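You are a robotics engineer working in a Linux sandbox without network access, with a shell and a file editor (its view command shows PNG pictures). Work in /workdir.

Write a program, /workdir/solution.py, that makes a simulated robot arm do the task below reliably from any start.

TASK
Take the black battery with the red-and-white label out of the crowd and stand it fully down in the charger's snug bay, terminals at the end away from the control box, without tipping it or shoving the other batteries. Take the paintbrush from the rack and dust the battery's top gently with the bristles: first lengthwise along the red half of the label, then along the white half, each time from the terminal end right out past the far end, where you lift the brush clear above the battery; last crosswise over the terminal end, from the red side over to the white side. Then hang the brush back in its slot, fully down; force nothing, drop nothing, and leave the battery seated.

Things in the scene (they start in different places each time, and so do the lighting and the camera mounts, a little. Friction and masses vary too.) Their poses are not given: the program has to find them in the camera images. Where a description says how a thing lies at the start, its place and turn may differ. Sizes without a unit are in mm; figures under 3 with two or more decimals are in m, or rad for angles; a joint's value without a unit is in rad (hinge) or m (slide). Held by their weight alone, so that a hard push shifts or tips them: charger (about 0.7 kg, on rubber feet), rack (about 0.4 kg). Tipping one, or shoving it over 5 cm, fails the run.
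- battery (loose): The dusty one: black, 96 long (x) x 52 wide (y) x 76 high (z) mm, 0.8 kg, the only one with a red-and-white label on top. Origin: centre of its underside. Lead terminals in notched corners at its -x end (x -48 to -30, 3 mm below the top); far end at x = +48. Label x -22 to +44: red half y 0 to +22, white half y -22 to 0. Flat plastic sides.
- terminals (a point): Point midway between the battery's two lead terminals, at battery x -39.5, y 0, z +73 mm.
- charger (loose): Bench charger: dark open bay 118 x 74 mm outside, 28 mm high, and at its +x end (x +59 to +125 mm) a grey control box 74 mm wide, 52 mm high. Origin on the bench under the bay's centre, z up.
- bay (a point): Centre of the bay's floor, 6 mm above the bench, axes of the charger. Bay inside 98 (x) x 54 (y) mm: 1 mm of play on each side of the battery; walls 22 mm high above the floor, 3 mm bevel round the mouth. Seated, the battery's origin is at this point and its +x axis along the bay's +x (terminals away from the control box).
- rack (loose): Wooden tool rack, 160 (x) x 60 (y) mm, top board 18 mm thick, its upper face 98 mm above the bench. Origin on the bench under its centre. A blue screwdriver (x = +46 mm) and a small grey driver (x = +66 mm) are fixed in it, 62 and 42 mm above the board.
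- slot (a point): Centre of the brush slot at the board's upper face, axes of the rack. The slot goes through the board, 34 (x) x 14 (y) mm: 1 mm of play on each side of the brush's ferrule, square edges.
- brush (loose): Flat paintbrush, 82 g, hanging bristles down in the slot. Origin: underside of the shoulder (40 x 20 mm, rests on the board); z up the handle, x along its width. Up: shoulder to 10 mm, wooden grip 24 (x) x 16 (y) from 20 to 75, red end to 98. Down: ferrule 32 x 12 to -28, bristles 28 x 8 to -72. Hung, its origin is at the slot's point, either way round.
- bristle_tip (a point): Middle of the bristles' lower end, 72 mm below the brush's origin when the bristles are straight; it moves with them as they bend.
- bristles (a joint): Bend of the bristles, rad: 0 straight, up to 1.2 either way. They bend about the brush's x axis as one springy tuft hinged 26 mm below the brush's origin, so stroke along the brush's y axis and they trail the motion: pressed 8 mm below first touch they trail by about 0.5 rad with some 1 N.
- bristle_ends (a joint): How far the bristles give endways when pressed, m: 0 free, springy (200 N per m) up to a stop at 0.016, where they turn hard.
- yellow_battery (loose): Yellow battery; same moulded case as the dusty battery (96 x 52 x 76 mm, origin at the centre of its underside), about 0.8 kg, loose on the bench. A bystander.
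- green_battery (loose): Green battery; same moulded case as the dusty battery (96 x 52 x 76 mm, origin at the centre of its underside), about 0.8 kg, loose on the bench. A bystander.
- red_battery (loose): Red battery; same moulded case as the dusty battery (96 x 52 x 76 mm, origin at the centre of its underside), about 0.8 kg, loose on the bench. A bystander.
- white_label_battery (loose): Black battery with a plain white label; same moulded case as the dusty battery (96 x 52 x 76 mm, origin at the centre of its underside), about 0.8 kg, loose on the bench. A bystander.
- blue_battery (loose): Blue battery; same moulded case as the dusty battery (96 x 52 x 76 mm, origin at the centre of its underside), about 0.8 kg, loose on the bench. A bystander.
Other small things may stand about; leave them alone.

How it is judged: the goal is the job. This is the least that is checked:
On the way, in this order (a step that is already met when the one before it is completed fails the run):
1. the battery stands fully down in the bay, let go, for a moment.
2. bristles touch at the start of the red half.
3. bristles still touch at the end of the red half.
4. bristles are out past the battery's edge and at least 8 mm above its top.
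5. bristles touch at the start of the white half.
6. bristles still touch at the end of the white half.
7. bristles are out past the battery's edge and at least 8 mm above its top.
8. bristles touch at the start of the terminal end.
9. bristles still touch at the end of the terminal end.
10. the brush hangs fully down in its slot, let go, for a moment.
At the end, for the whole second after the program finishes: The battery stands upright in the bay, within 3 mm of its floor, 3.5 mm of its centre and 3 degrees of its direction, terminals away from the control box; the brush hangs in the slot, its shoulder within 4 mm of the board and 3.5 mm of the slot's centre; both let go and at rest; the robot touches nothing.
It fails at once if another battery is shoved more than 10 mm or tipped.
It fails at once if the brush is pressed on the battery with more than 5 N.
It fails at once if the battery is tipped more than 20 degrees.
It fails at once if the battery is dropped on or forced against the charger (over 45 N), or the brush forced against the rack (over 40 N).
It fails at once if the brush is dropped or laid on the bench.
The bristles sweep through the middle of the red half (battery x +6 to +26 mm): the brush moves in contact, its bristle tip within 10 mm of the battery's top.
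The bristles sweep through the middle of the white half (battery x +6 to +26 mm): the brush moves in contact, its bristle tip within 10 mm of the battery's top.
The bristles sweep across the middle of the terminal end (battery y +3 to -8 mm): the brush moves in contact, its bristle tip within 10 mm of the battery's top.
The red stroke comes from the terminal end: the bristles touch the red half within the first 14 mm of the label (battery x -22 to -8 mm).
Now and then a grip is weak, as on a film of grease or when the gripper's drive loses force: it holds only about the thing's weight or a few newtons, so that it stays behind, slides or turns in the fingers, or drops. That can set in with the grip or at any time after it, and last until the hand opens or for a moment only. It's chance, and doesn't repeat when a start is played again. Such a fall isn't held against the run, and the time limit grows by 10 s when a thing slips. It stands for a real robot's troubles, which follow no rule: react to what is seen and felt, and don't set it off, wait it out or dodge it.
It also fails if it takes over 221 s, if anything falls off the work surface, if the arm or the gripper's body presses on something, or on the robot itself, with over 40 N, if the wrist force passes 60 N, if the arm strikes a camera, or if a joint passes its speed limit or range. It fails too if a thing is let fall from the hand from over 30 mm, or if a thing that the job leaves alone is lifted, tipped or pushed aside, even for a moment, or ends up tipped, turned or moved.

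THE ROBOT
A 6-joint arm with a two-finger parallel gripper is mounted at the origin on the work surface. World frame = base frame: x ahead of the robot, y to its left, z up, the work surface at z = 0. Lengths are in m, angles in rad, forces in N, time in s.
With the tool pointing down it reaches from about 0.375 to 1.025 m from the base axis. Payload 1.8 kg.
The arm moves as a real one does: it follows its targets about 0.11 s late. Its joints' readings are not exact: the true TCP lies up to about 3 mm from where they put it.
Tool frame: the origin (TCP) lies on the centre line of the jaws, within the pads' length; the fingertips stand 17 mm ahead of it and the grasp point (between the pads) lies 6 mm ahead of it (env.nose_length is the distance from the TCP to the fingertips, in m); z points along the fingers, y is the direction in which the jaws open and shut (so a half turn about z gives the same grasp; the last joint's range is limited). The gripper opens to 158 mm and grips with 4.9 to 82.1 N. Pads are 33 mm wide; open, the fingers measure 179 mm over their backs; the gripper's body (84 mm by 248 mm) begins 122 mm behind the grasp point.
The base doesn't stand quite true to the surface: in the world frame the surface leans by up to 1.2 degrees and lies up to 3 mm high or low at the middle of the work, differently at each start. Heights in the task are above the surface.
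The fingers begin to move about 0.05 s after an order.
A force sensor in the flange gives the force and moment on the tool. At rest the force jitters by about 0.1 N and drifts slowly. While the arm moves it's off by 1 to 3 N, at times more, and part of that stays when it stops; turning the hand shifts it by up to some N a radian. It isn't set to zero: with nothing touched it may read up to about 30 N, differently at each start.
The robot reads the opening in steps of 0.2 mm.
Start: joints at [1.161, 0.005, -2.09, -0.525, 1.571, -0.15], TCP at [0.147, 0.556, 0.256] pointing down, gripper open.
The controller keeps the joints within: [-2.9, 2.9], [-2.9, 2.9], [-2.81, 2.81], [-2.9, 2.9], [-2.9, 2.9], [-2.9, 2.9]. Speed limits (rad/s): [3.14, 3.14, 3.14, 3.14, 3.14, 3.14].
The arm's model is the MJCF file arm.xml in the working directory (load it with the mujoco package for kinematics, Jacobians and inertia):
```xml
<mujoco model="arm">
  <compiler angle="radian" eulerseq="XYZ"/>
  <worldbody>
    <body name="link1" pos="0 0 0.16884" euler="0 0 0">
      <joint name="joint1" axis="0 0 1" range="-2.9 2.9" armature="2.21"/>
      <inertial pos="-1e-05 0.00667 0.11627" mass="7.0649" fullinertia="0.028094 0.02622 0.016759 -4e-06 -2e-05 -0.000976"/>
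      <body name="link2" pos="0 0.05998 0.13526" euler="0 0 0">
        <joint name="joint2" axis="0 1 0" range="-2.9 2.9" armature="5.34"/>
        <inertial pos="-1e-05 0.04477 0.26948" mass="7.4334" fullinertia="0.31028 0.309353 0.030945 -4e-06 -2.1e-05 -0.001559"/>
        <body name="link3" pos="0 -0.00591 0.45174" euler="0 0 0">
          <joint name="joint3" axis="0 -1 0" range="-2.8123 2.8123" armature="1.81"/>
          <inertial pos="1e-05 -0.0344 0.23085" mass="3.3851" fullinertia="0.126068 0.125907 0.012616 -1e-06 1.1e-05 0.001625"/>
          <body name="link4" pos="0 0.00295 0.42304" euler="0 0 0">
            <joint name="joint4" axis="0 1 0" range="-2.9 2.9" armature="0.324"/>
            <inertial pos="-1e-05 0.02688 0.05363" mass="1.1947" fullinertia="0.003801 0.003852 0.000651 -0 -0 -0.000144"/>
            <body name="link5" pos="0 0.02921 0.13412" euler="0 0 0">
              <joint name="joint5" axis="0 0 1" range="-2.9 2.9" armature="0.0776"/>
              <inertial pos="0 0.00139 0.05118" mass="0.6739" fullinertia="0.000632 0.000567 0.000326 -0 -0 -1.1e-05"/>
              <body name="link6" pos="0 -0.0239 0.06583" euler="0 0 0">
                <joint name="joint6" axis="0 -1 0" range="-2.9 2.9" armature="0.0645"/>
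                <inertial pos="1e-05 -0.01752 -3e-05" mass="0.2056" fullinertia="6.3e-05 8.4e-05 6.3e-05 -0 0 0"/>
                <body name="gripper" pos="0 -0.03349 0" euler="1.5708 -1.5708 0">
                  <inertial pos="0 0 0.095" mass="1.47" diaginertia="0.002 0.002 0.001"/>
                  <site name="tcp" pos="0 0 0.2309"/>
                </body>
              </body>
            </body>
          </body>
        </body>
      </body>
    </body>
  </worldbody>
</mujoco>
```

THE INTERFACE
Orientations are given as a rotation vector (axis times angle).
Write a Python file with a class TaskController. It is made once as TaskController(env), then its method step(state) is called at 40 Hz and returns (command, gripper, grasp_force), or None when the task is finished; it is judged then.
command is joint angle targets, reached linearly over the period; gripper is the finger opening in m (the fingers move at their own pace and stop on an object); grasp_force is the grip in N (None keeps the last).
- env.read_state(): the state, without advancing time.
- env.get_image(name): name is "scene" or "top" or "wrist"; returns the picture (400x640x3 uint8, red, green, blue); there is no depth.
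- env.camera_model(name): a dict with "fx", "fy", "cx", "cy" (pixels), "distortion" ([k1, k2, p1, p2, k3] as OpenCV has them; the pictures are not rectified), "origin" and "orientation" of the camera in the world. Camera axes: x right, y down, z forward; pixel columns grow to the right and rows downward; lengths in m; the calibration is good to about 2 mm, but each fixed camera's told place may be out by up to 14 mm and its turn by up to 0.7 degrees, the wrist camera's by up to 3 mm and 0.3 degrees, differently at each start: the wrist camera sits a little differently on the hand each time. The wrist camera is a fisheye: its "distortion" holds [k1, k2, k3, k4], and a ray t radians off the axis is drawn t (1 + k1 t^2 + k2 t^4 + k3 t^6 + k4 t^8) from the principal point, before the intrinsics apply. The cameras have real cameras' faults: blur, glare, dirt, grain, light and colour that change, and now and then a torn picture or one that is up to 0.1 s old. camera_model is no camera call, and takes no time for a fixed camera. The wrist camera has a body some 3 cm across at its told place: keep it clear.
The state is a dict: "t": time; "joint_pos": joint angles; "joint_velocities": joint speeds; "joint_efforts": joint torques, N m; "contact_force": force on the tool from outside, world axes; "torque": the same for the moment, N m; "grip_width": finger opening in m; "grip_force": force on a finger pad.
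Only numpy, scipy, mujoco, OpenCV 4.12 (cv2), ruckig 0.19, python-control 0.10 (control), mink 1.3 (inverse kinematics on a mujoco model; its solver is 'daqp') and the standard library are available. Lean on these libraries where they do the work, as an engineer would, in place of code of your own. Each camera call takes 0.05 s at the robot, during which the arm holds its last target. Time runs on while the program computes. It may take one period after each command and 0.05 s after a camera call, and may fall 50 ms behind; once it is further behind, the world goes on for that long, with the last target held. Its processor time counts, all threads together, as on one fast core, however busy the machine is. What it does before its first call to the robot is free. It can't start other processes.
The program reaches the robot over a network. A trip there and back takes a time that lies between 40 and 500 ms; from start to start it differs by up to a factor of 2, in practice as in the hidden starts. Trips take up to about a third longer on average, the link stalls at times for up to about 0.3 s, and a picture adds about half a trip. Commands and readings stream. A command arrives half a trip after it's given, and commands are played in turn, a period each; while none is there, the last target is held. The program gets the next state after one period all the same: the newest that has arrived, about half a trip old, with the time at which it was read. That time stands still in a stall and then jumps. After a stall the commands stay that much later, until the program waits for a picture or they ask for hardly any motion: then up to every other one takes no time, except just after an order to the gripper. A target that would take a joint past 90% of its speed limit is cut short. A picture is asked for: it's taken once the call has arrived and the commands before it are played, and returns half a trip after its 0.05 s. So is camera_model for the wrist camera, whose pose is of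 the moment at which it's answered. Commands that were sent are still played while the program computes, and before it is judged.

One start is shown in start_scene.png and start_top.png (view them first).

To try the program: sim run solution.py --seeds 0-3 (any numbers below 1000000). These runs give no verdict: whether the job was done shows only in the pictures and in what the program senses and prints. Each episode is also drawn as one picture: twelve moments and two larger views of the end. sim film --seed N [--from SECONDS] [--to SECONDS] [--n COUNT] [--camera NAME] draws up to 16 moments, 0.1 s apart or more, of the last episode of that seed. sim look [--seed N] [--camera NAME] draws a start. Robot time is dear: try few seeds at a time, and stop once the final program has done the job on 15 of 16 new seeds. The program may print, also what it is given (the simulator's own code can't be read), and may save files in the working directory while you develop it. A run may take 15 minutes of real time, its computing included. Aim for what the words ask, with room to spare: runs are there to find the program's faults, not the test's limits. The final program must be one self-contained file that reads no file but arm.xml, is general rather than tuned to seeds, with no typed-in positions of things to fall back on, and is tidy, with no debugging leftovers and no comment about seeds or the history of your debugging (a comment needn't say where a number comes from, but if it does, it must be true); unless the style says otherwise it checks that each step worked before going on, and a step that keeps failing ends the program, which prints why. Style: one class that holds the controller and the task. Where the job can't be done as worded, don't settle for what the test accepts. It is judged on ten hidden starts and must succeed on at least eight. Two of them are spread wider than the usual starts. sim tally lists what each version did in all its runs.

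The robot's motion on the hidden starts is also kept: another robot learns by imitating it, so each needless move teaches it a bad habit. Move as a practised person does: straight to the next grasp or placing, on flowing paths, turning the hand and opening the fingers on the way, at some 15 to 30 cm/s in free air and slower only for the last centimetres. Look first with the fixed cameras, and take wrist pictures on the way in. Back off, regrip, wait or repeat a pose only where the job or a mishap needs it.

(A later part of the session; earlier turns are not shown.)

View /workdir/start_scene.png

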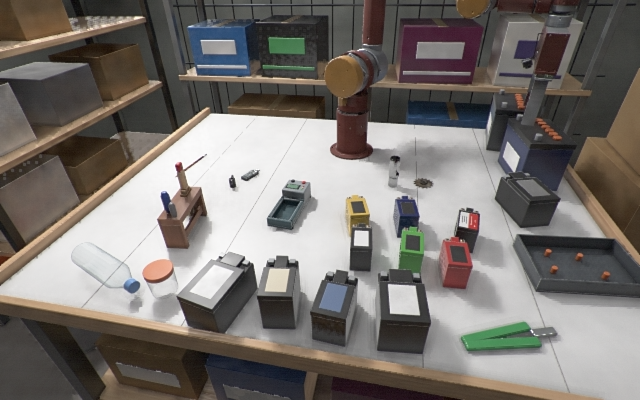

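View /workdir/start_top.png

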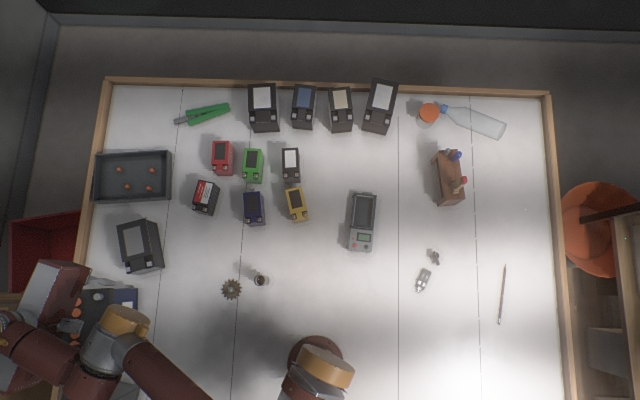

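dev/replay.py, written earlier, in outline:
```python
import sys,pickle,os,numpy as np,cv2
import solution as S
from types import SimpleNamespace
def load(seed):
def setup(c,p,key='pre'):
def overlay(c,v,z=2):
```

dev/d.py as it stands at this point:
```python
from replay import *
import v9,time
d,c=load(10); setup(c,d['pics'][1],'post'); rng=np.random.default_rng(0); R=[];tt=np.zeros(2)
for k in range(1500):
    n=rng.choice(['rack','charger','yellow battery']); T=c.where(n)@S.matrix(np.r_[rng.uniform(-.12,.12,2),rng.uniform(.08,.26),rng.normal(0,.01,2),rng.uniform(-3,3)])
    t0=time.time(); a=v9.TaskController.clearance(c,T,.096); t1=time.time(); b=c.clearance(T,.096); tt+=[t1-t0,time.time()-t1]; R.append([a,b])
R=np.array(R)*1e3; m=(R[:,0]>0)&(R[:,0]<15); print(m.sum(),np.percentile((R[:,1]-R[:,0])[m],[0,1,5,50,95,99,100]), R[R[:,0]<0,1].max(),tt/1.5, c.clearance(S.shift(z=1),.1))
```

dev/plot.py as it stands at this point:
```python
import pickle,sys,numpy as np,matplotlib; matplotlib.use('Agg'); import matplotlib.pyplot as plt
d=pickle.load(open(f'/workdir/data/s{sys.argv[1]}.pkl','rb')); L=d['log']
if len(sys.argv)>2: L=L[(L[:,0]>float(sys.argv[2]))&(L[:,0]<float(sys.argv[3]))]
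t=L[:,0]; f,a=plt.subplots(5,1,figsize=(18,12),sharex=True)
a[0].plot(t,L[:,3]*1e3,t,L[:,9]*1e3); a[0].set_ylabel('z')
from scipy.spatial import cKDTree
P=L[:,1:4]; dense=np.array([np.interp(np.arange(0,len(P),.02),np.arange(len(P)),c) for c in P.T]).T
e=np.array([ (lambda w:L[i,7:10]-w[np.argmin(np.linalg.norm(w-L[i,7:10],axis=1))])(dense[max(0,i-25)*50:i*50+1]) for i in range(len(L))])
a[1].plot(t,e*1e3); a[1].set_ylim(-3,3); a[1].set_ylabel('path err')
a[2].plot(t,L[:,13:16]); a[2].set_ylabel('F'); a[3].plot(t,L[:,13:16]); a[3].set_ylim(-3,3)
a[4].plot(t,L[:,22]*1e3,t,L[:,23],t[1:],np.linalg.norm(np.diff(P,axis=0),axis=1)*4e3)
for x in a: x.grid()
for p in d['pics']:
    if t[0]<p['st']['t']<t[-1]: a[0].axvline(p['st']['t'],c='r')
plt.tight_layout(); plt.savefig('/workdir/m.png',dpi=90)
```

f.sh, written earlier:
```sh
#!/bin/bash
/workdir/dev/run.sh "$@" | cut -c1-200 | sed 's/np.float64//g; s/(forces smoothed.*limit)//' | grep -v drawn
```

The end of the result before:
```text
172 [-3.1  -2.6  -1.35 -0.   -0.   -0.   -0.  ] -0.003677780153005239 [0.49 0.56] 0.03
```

```bash
cd /workdir && dev/f.sh 8-9; dev/f.sh 15-18
```

```text
seed 8: ran (42.33 s, 1.52 s of it while the program computed)
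  peaks : {'wrist_N': 22.35, 'joint_speed': 0.64}
      look t=4.8 battery 0.74 bench [ 0.78  0.13 -0.12]
      look t=9.5 battery 0.80 charger 0.79 bench [ 0.34  0.23 -0.28] battery [  0.33  -0.   -70.02  -0.01  -0.   -90.03]
    battery height 0.008536585699712468 [-1.4   0.51  8.05  0.27  0.44  0.45]
    side [-0.12 -1.66]
    battery height 0.008474729804477176 [-3.32  1.49  3.78  0.5   1.07  0.16]
    side [-0.89  0.45]
    battery height 0.009953862896631506 [-4.5   0.23  3.99  0.14  1.39  0.13]
    side [-0.99  0.15]
    battery height 0.0038109558424118816 [-1.53  0.72  4.43  0.15  0.7  -0.06]
      look t=20.4 rack 0.91 bench [ 1.59 -0.08  0.3 ]
    hung slide -0.00965715301140226
      look t=25.1 battery 0.77 bench [ 1.65 -0.12  0.27]
    slide -0.004751432772998189
    strokes 0.07462324033733125 [((0.97), (-5.3)), ((0.91), (-5.4)), ((1.0), (-5.5))] 2.163237434324145
      look t=35.4 rack 0.90 bench [ 1.73 -0.14  0.21]
    slide -0.00526058941980683
    brush height -8.813821457046012e-05 [-1.1   1.94  4.13  0.61  0.42  0.01]
seed 9: ran (39.93 s, 1.52 s of it while the program computed)
  peaks : {'wrist_N': 27.18, 'joint_speed': 0.7}
      look t=4.8 battery 0.80 bench [-1.32 -0.32  0.35]
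      look t=9.5 battery 0.89 charger 0.89 bench [ 0.71 -0.37  0.34] battery [  0.89  -0.01 -67.44  -0.08   0.02 -89.97]
    battery height 0.0012599866341461343 [-1.57  0.74  4.45  0.18  0.8  -0.06]
      look t=17.8 rack 1.00 bench [ 1.35 -0.45  0.34]
    hung slide -0.004160859884055634
      look t=22.4 battery 0.76 bench [ 1.49 -0.49  0.35]
    slide -0.004496693806053928
    strokes -0.08529189619125788 [((0.92), (-5.4)), ((0.99), (-5.3)), ((1.16), (-5.6))] 1.6884136824321434
      look t=32.8 rack 1.00 bench [ 1.55 -0.5   0.29]
    slide -0.0017581092548185741
    brush height -0.00016470710813089318 [-0.5   0.66  2.71  0.17  0.23  0.  ]
2 run
seed 15: ran (87.18 s, 1.81 s of it while the program computed)
  peaks : {'wrist_N': 27.47, 'joint_speed': 0.61}
      look t=5.2 battery 0.84 bench [ 0.98  0.15 -0.15]
      look t=10.2 battery 0.85 charger 0.86 bench [ 2.48  0.08 -0.3 ] battery [  1.2    0.01 -69.16  -0.23  -0.02 -90.05]
    battery height 0.017934079492220686 [-2.35 -0.17  4.42  0.04  0.62  0.02]
    side [-1.31 -1.78]
    battery height 0.016870697594307194 [-1.01  0.97  3.55  0.26  0.31  0.04]
    side [-0.84  0.84]
    battery height 0.01759730100367306 [-0.95  0.39  4.16  0.15  0.2   0.01]
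    side [-1.11  0.1 ]
    battery height 0.01600365756888813 [-1.12  0.42  4.42  0.21  0.3  -0.01]
    side [-0.32 -1.4 ]
    battery height -0.0014144732694035995 [-1.19  1.32  5.11  0.66  0.54  0.12]
      look t=24.9 rack 0.78 bench [ 1.58  0.41 -0.23]
    hung slide -0.007647202241327991
      look t=30.2 battery 0.72 bench [ 1.75  0.45 -0.14]
    slide -0.0012459099819598688
      look t=32.8 rack 0.76 bench [ 1.71  0.48 -0.09]
    slide -0.008245808335203957
    brush height -0.006532332883172065 [-0.86  1.66  3.42  0.44  0.26  0.01]
      look t=43.7 battery 0.71 bench [ 1.74  0.48 -0.09]
    slide 0.0007374515381049373
      look t=46.3 rack 0.78 bench [ 1.73  0.49 -0.06]
    slide -0.008761591601427456
    brush height 0.018283651516722746 [-0.94  0.97  2.67  0.27  0.13 -0.01]
    brush height -0.009304601335458282 [-1.28  0.85  3.74  0.25  0.24  0.  ]
      look t=58.5 battery 0.73 bench [ 1.74  0.49 -0.06]
    slide 0.003758470637043375
      look t=61.1 rack 0.78 bench [ 1.69  0.51 -0.03]
    slide -0.00899743679615415
    brush height 0.014604440008779071 [-1.65  1.7   4.26  0.36  0.23 -0.01]
    brush height None [-0.08 -0.6   0.25 -0.17  0.   -0.02]
    slide -0.008514508094105682
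      look t=74.0 battery 0.69 bench [ 1.76  0.5  -0.04]
    slide 0.0037297595168001994
      look t=76.6 rack 0.78 bench [ 1.72  0.52 -0.01]
    slide -0.008517187937805384
    brush height 0.01316873199318487 [-0.7   1.84  5.08  0.41  0.2   0.01]
    brush height None [ 0.03 -0.21  0.04 -0.13  0.03 -0.01]
    slide -0.012001990701091494
    Stopped: the brush keeps slipping or does not reach the battery
seed 16: ran (39.68 s, 1.34 s of it while the program computed)
  peaks : {'wrist_N': 14.24, 'joint_speed': 0.77}
      look t=4.4 battery 0.81 bench [0.93 0.26 0.12]
      look t=9.4 battery 0.78 charger 0.82 bench [ 3.07 -0.16 -0.04] battery [ -1.37  -0.   -71.05  -0.44   0.01 -89.98]
    battery height 0.0030807092141661163 [-2.84  1.87  5.42  0.45  0.88 -0.03]
      look t=17.5 rack 1.00 bench [ 4.17 -0.39 -0.14]
    hung slide -0.005665856540828932
      look t=22.3 battery 0.71 bench [ 4.31 -0.43 -0.08]
    slide -0.004251221486316202
    strokes -0.1635729270509696 [((1.12), (-5.4)), ((0.93), (-5.5)), ((0.95), (-5.7))] 1.4336628742978963
      look t=32.6 rack 0.98 bench [ 4.32 -0.42 -0.15]
    slide -0.0035147328043511803
    brush height -0.00011154750815735304 [-1.03  2.41  2.65  0.38  0.26 -0.01]
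seed 17: ran (47.13 s, 1.57 s of it while the program computed)
  peaks : {'wrist_N': 16.22, 'joint_speed': 0.77}
      look t=5.4 battery 0.86 bench [ 0.24  0.13 -0.32]
      look t=10.2 battery 0.96 charger 0.97 bench [ 2.29  0.21 -0.55] battery [  0.4   -0.   -67.09   0.14   0.01 -90.01]
    battery height -0.0005423001382981914 [-1.71  0.43  4.45  0.16  0.84  0.05]
      look t=19.3 rack 1.00 bench [ 2.5   0.34 -0.54]
    hung slide -0.005169184878087753
      look t=23.5 rack 1.00 bench [ 2.45  0.35 -0.63]
    hung slide -0.007155789975040688
      look t=28.3 battery 0.83 bench [ 2.61  0.32 -0.57]
    slide -0.0027575977785923265
    strokes 0.32606189021780096 [((1.47), (-5.4)), ((1.39), (-5.4)), ((1.15), (-5.5))] 2.3638063220649363
      look t=38.6 rack 0.99 bench [ 2.6   0.3  -0.62]
    slide 0.003240290102726134
    brush height None [ 0.19  0.37  1.61  0.05 -0.06  0.01]
    slide -0.007263273051697457
seed 18: ran (40.61 s, 1.5 s of it while the program computed)
  peaks : {'wrist_N': 13.32, 'joint_speed': 0.67}
      look t=5.3 battery 0.75 bench [ 2.32  0.19 -0.26]
      look t=10.1 battery 0.94 charger 0.96 bench [ 4.31  0.02 -0.51] battery [  0.99  -0.01 -67.9   -0.22  -0.   -90.04]
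    battery height -0.00037370240446814914 [-1.98  0.43  4.05  0.28  0.48  0.02]
      look t=18.7 rack 0.99 bench [ 4.39  0.1  -0.64]
    hung slide -0.011148638355601469
      look t=23.5 battery 0.74 bench [ 4.44  0.06 -0.68]
    slide -0.006243394783088932
    strokes 0.011091162932759469 [((1.28), (-5.4)), ((1.13), (-5.4)), ((1.32), (-5.3))] 2.2964152510462545
      look t=33.9 rack 0.88 bench [ 4.36  0.05 -0.77]
    slide -0.0054859136412732535
    brush height 2.3065557761409172e-06 [-1.45  0.81  3.6   0.38  0.28  0.03]
4 run
```

```bash
cd /workdir && cat > dev/d.py <<'E'
from replay import *
o=[]
for s,idx in ((15,(2,3,4)),(17,(3,4,5)),(8,(2,3,4))):
    d,c=load(s)
    for i in idx:
        v=setup(c,d['pics'][i],'post'); F=c.frames(); T=np.linalg.inv(F['camera'])@F['brush']
        if i==idx[1]: print(np.linalg.inv(T)[:3,3]*1e3, c.local('mount')/S.MM_DEG)
        z=4; im=cv2.resize(v.image.astype('u1'),None,fx=z,fy=z,interpolation=cv2.INTER_CUBIC); sg=np.sign(np.linalg.inv(T)[0,3])
        P=np.array([[sg*14,0,-72],[sg*16,0,-28],[sg*20,10,0],[sg*20,-10,0],[sg*20,10,10],[sg*20,-10,10],[sg*12,8,20],[sg*12,8,75],[sg*12,-8,75],[-sg*6.5,0,95.6]])*1e-3
        for p in S.project(v.lens,S.carry(T,P)): cv2.circle(im,tuple(((p+.5)*z).astype(int).tolist()),2,(0,255,0),-1)
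        o.append(im[130*z:300*z,240*z:400*z])
save(o,3)
E
cd dev; python d.py; cd ..; python dev/plot.py 17 17 47; mv m.png m2.png; cd dev; python d.py >/dev/null
```

View /workdir/m.png

View /workdir/m2.png

```text
[ 67.73  -9.59 256.97] [ 1.01 -2.04 -0.66 -0.14 -0.21 -0.05]
[ 67.13  -7.58 255.85] [-1.3   0.39 -0.94 -0.04  0.1  -0.05]
[ 68.22  -7.75 256.62] [ 0.88  0.02 -0.58 -0.07 -0.1   0.01]
```

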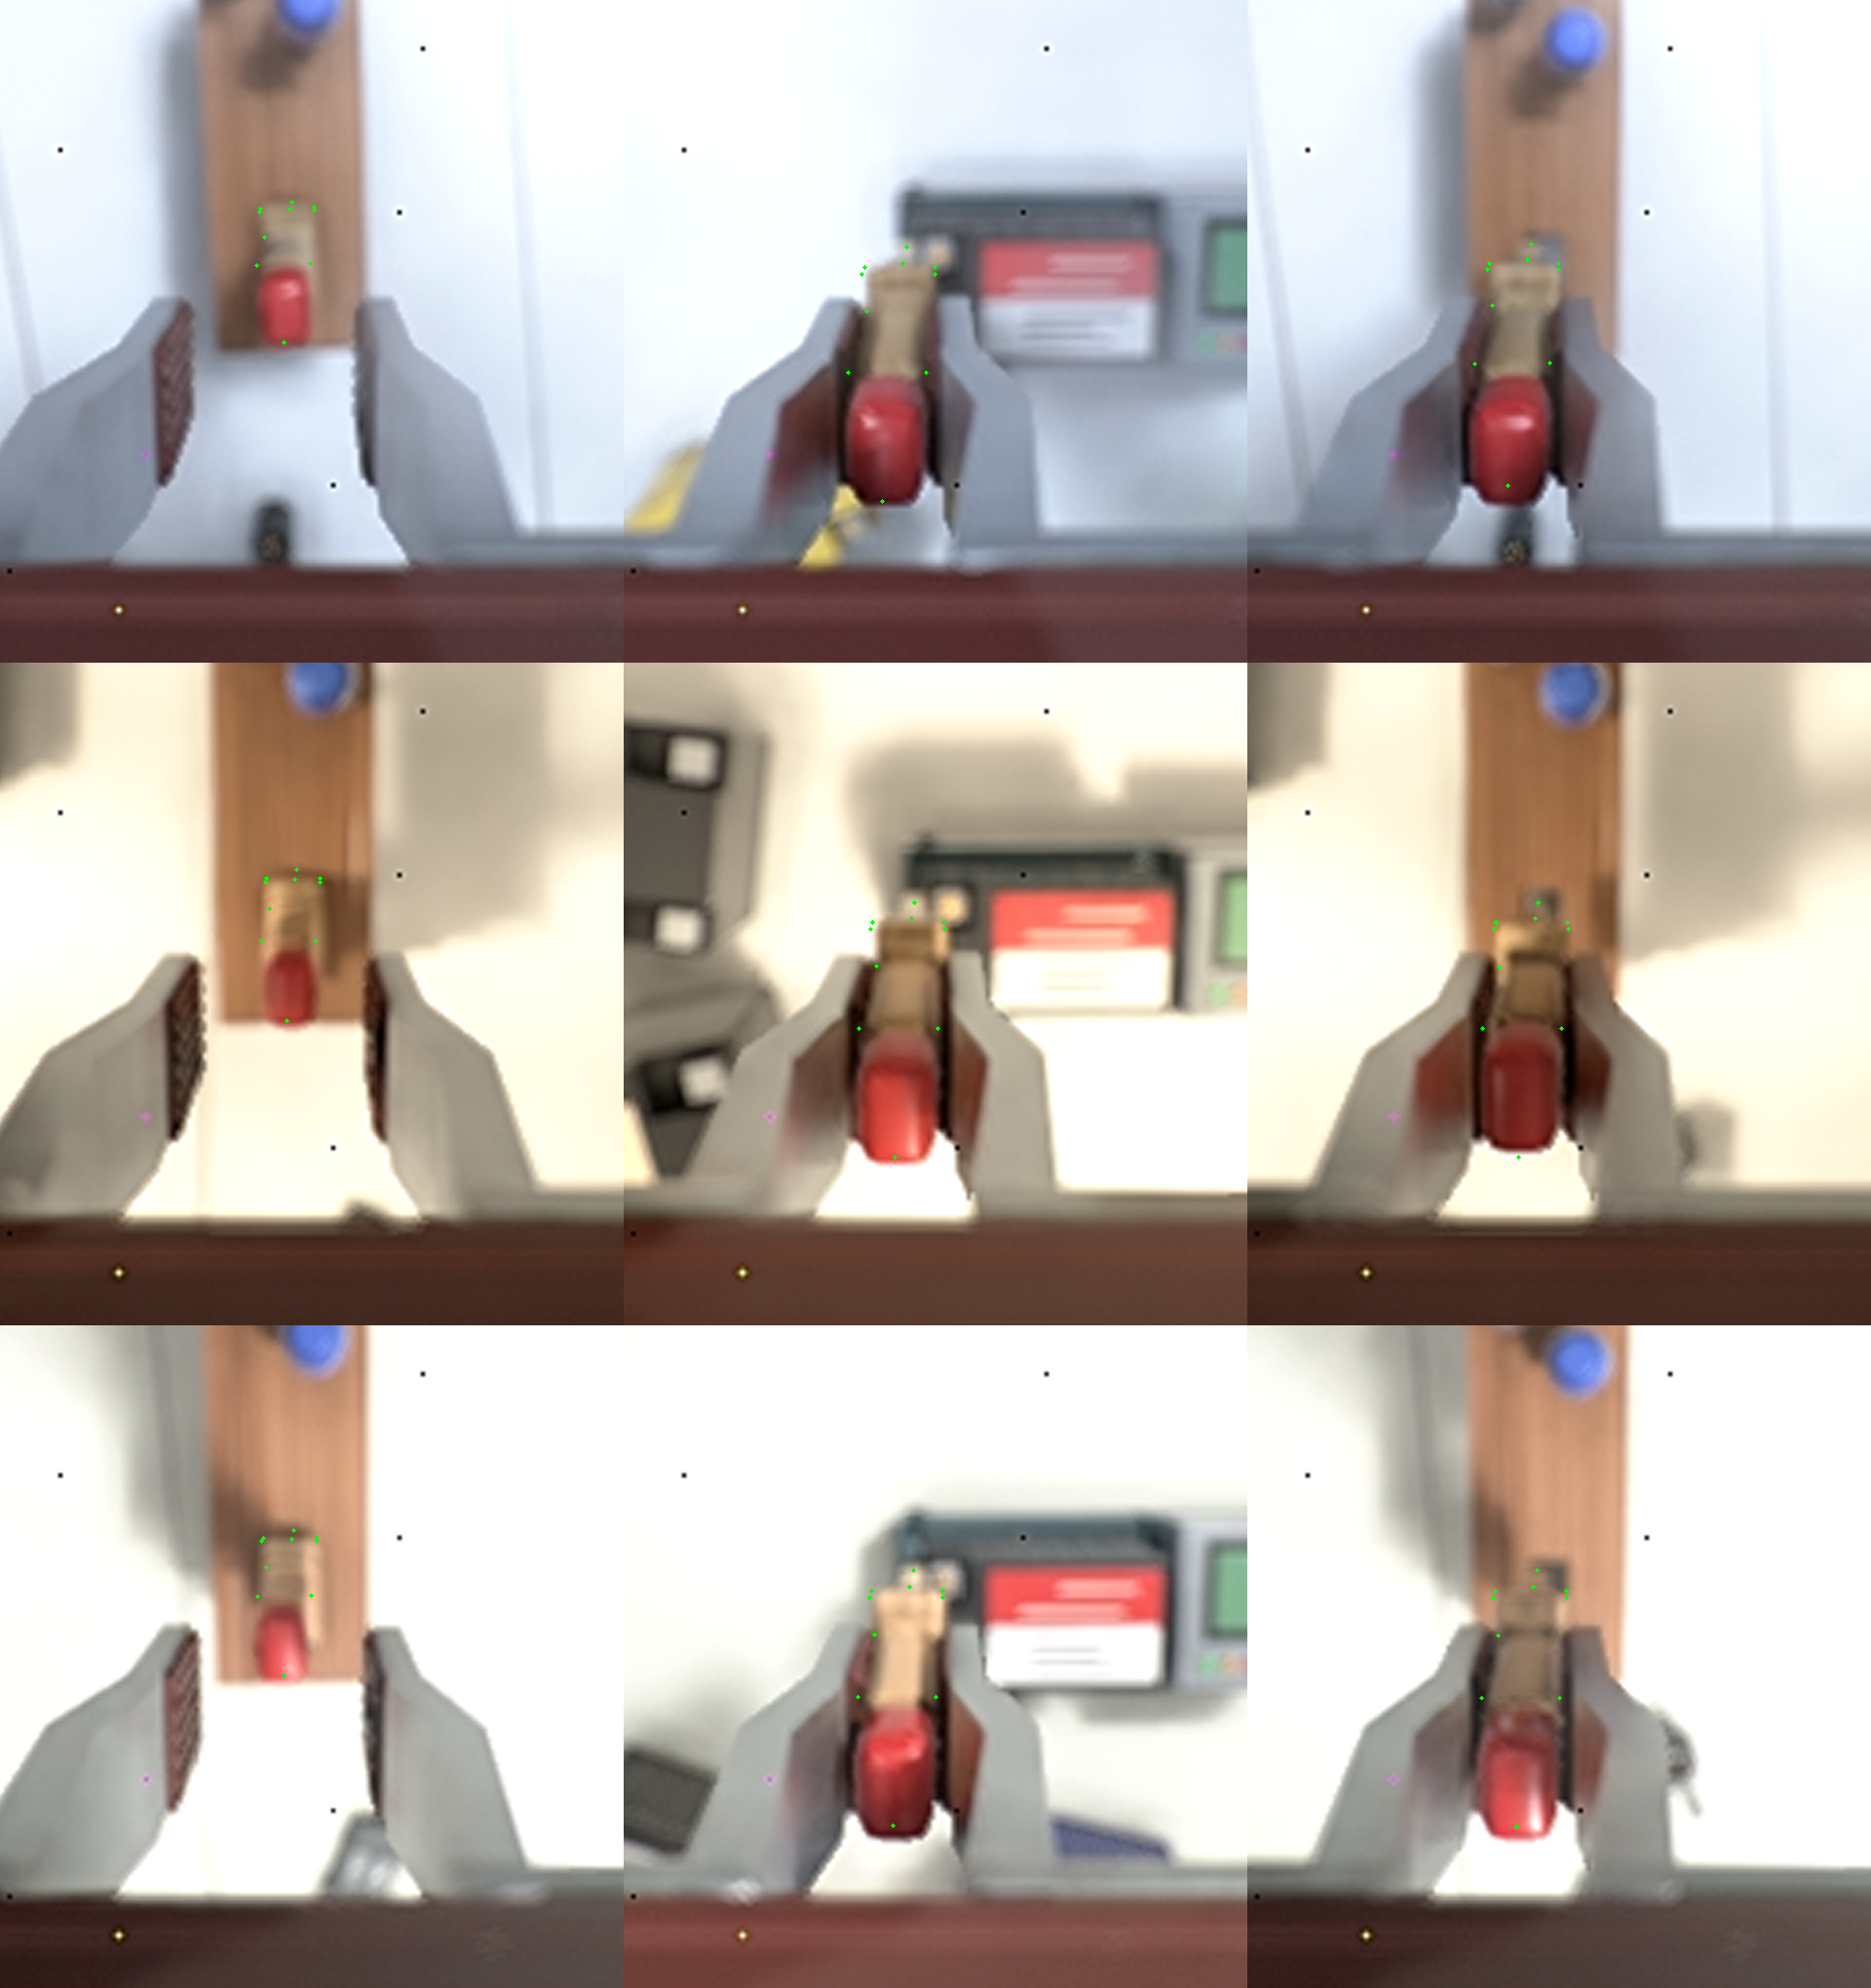

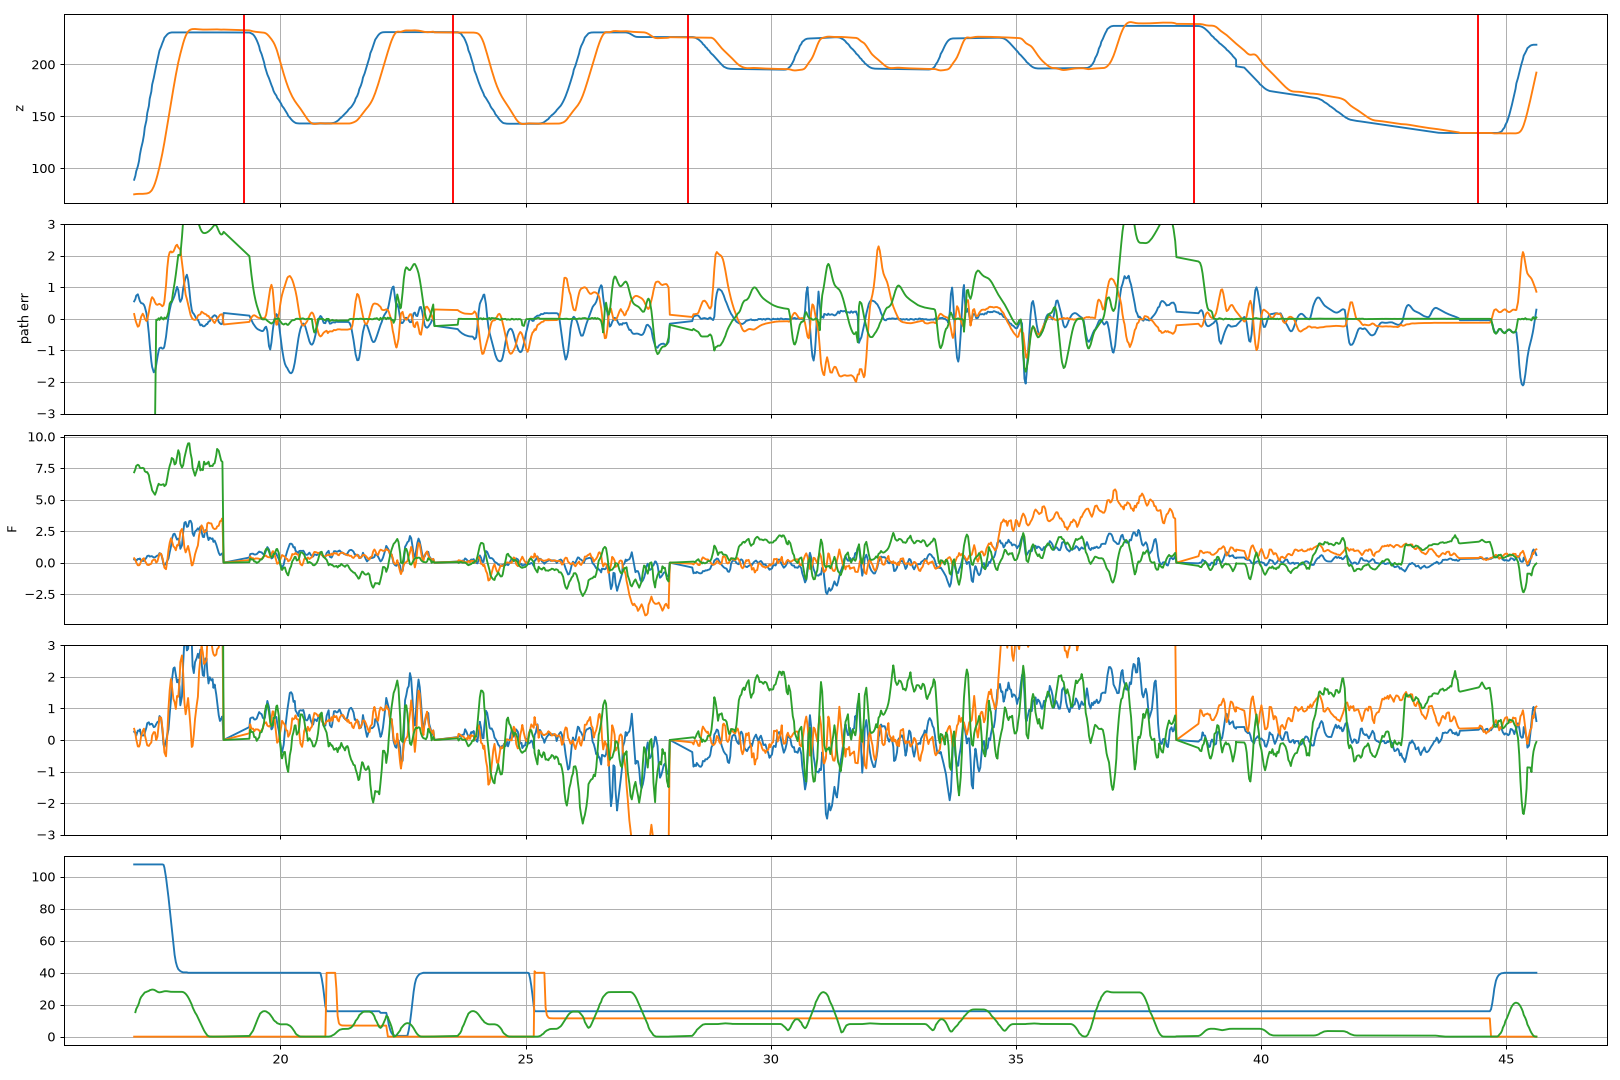

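```bash
cd /workdir && cat > dev/d.py <<'E'
from replay import *
import matplotlib; matplotlib.use('Agg'); import matplotlib.pyplot as plt
f,ax=plt.subplots(4,4,figsize=(22,12))
for k,s in enumerate((8,9,15,16)):
    d,c=load(s); L=d['log']; p=d['pics'][1]; setup(c,p,'post'); t0=p['st']['t']
    W=L[(L[:,0]>t0+1.2)&(L[:,22]>.09)&(L[:,0]<t0+14)&(L[:,9]<.11)]; t=W[:,0]
    seat=c.where('charger')@S.matrix(S.BAY); B=S.matrix(c.local('battery'))
    m=S.pose_of(np.linalg.inv(seat)@S.matrix(W[:,7:13])@B)/S.MM_DEG; cm=S.pose_of(np.linalg.inv(seat)@S.matrix(W[:,1:7])@B)/S.MM_DEG
    ax[0,k].plot(t,m[:,2],t,cm[:,2]); ax[1,k].plot(t,m[:,:2],t,cm[:,:2],t,m[:,3:],':'); ax[2,k].plot(t,W[:,13:16]@seat[:3,:3]); ax[3,k].plot(t,(W[:,19:22]-W[0,19:22])@seat[:3,:3]); ax[1,k].set_ylim(-4,4)
for a in ax.flat: a.grid()
plt.tight_layout(); plt.savefig('/workdir/m.png',dpi=80)
for s in (8,9,10,11,12,13,14,15,16,17,18):
    d,c=load(s); out=[]; T=None
    for p in d['pics']:
        if p['pre'][2]['brush']!='hand' or 'post' not in p: continue
        c.view=setup(c,p,'post')
        if T is None: T=(c.mean.copy())
        c.mean=T; out.append(round(c.brush_slide()*1e3,1))
    print(s,out)
E
cd dev; python d.py | sed 's/np.float64//g'
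```

View /workdir/m.png

```text
8 [(-4.8), (-5.8)]
9 [(-4.5), (-2.2)]
10 [(-1.7), (-0.5)]
11 [(-5.3), (-6.5), (-4.3), (-5.7)]
12 [(-7.5), (-6.3), (-5.8), (-4.5)]
13 [(-6.0), (-3.0), (-3.0), (0.2)]
14 [(-9.5), (-8.0), (-7.5), (-5.8)]
15 [(-1.2), (-1.3), (2.0), (2.0), (5.7), (6.0), (5.0), (5.7)]
16 [(-4.3), (-4.0)]
17 [(-2.8), (3.0)]
18 [(-6.2), (-5.8)]
```

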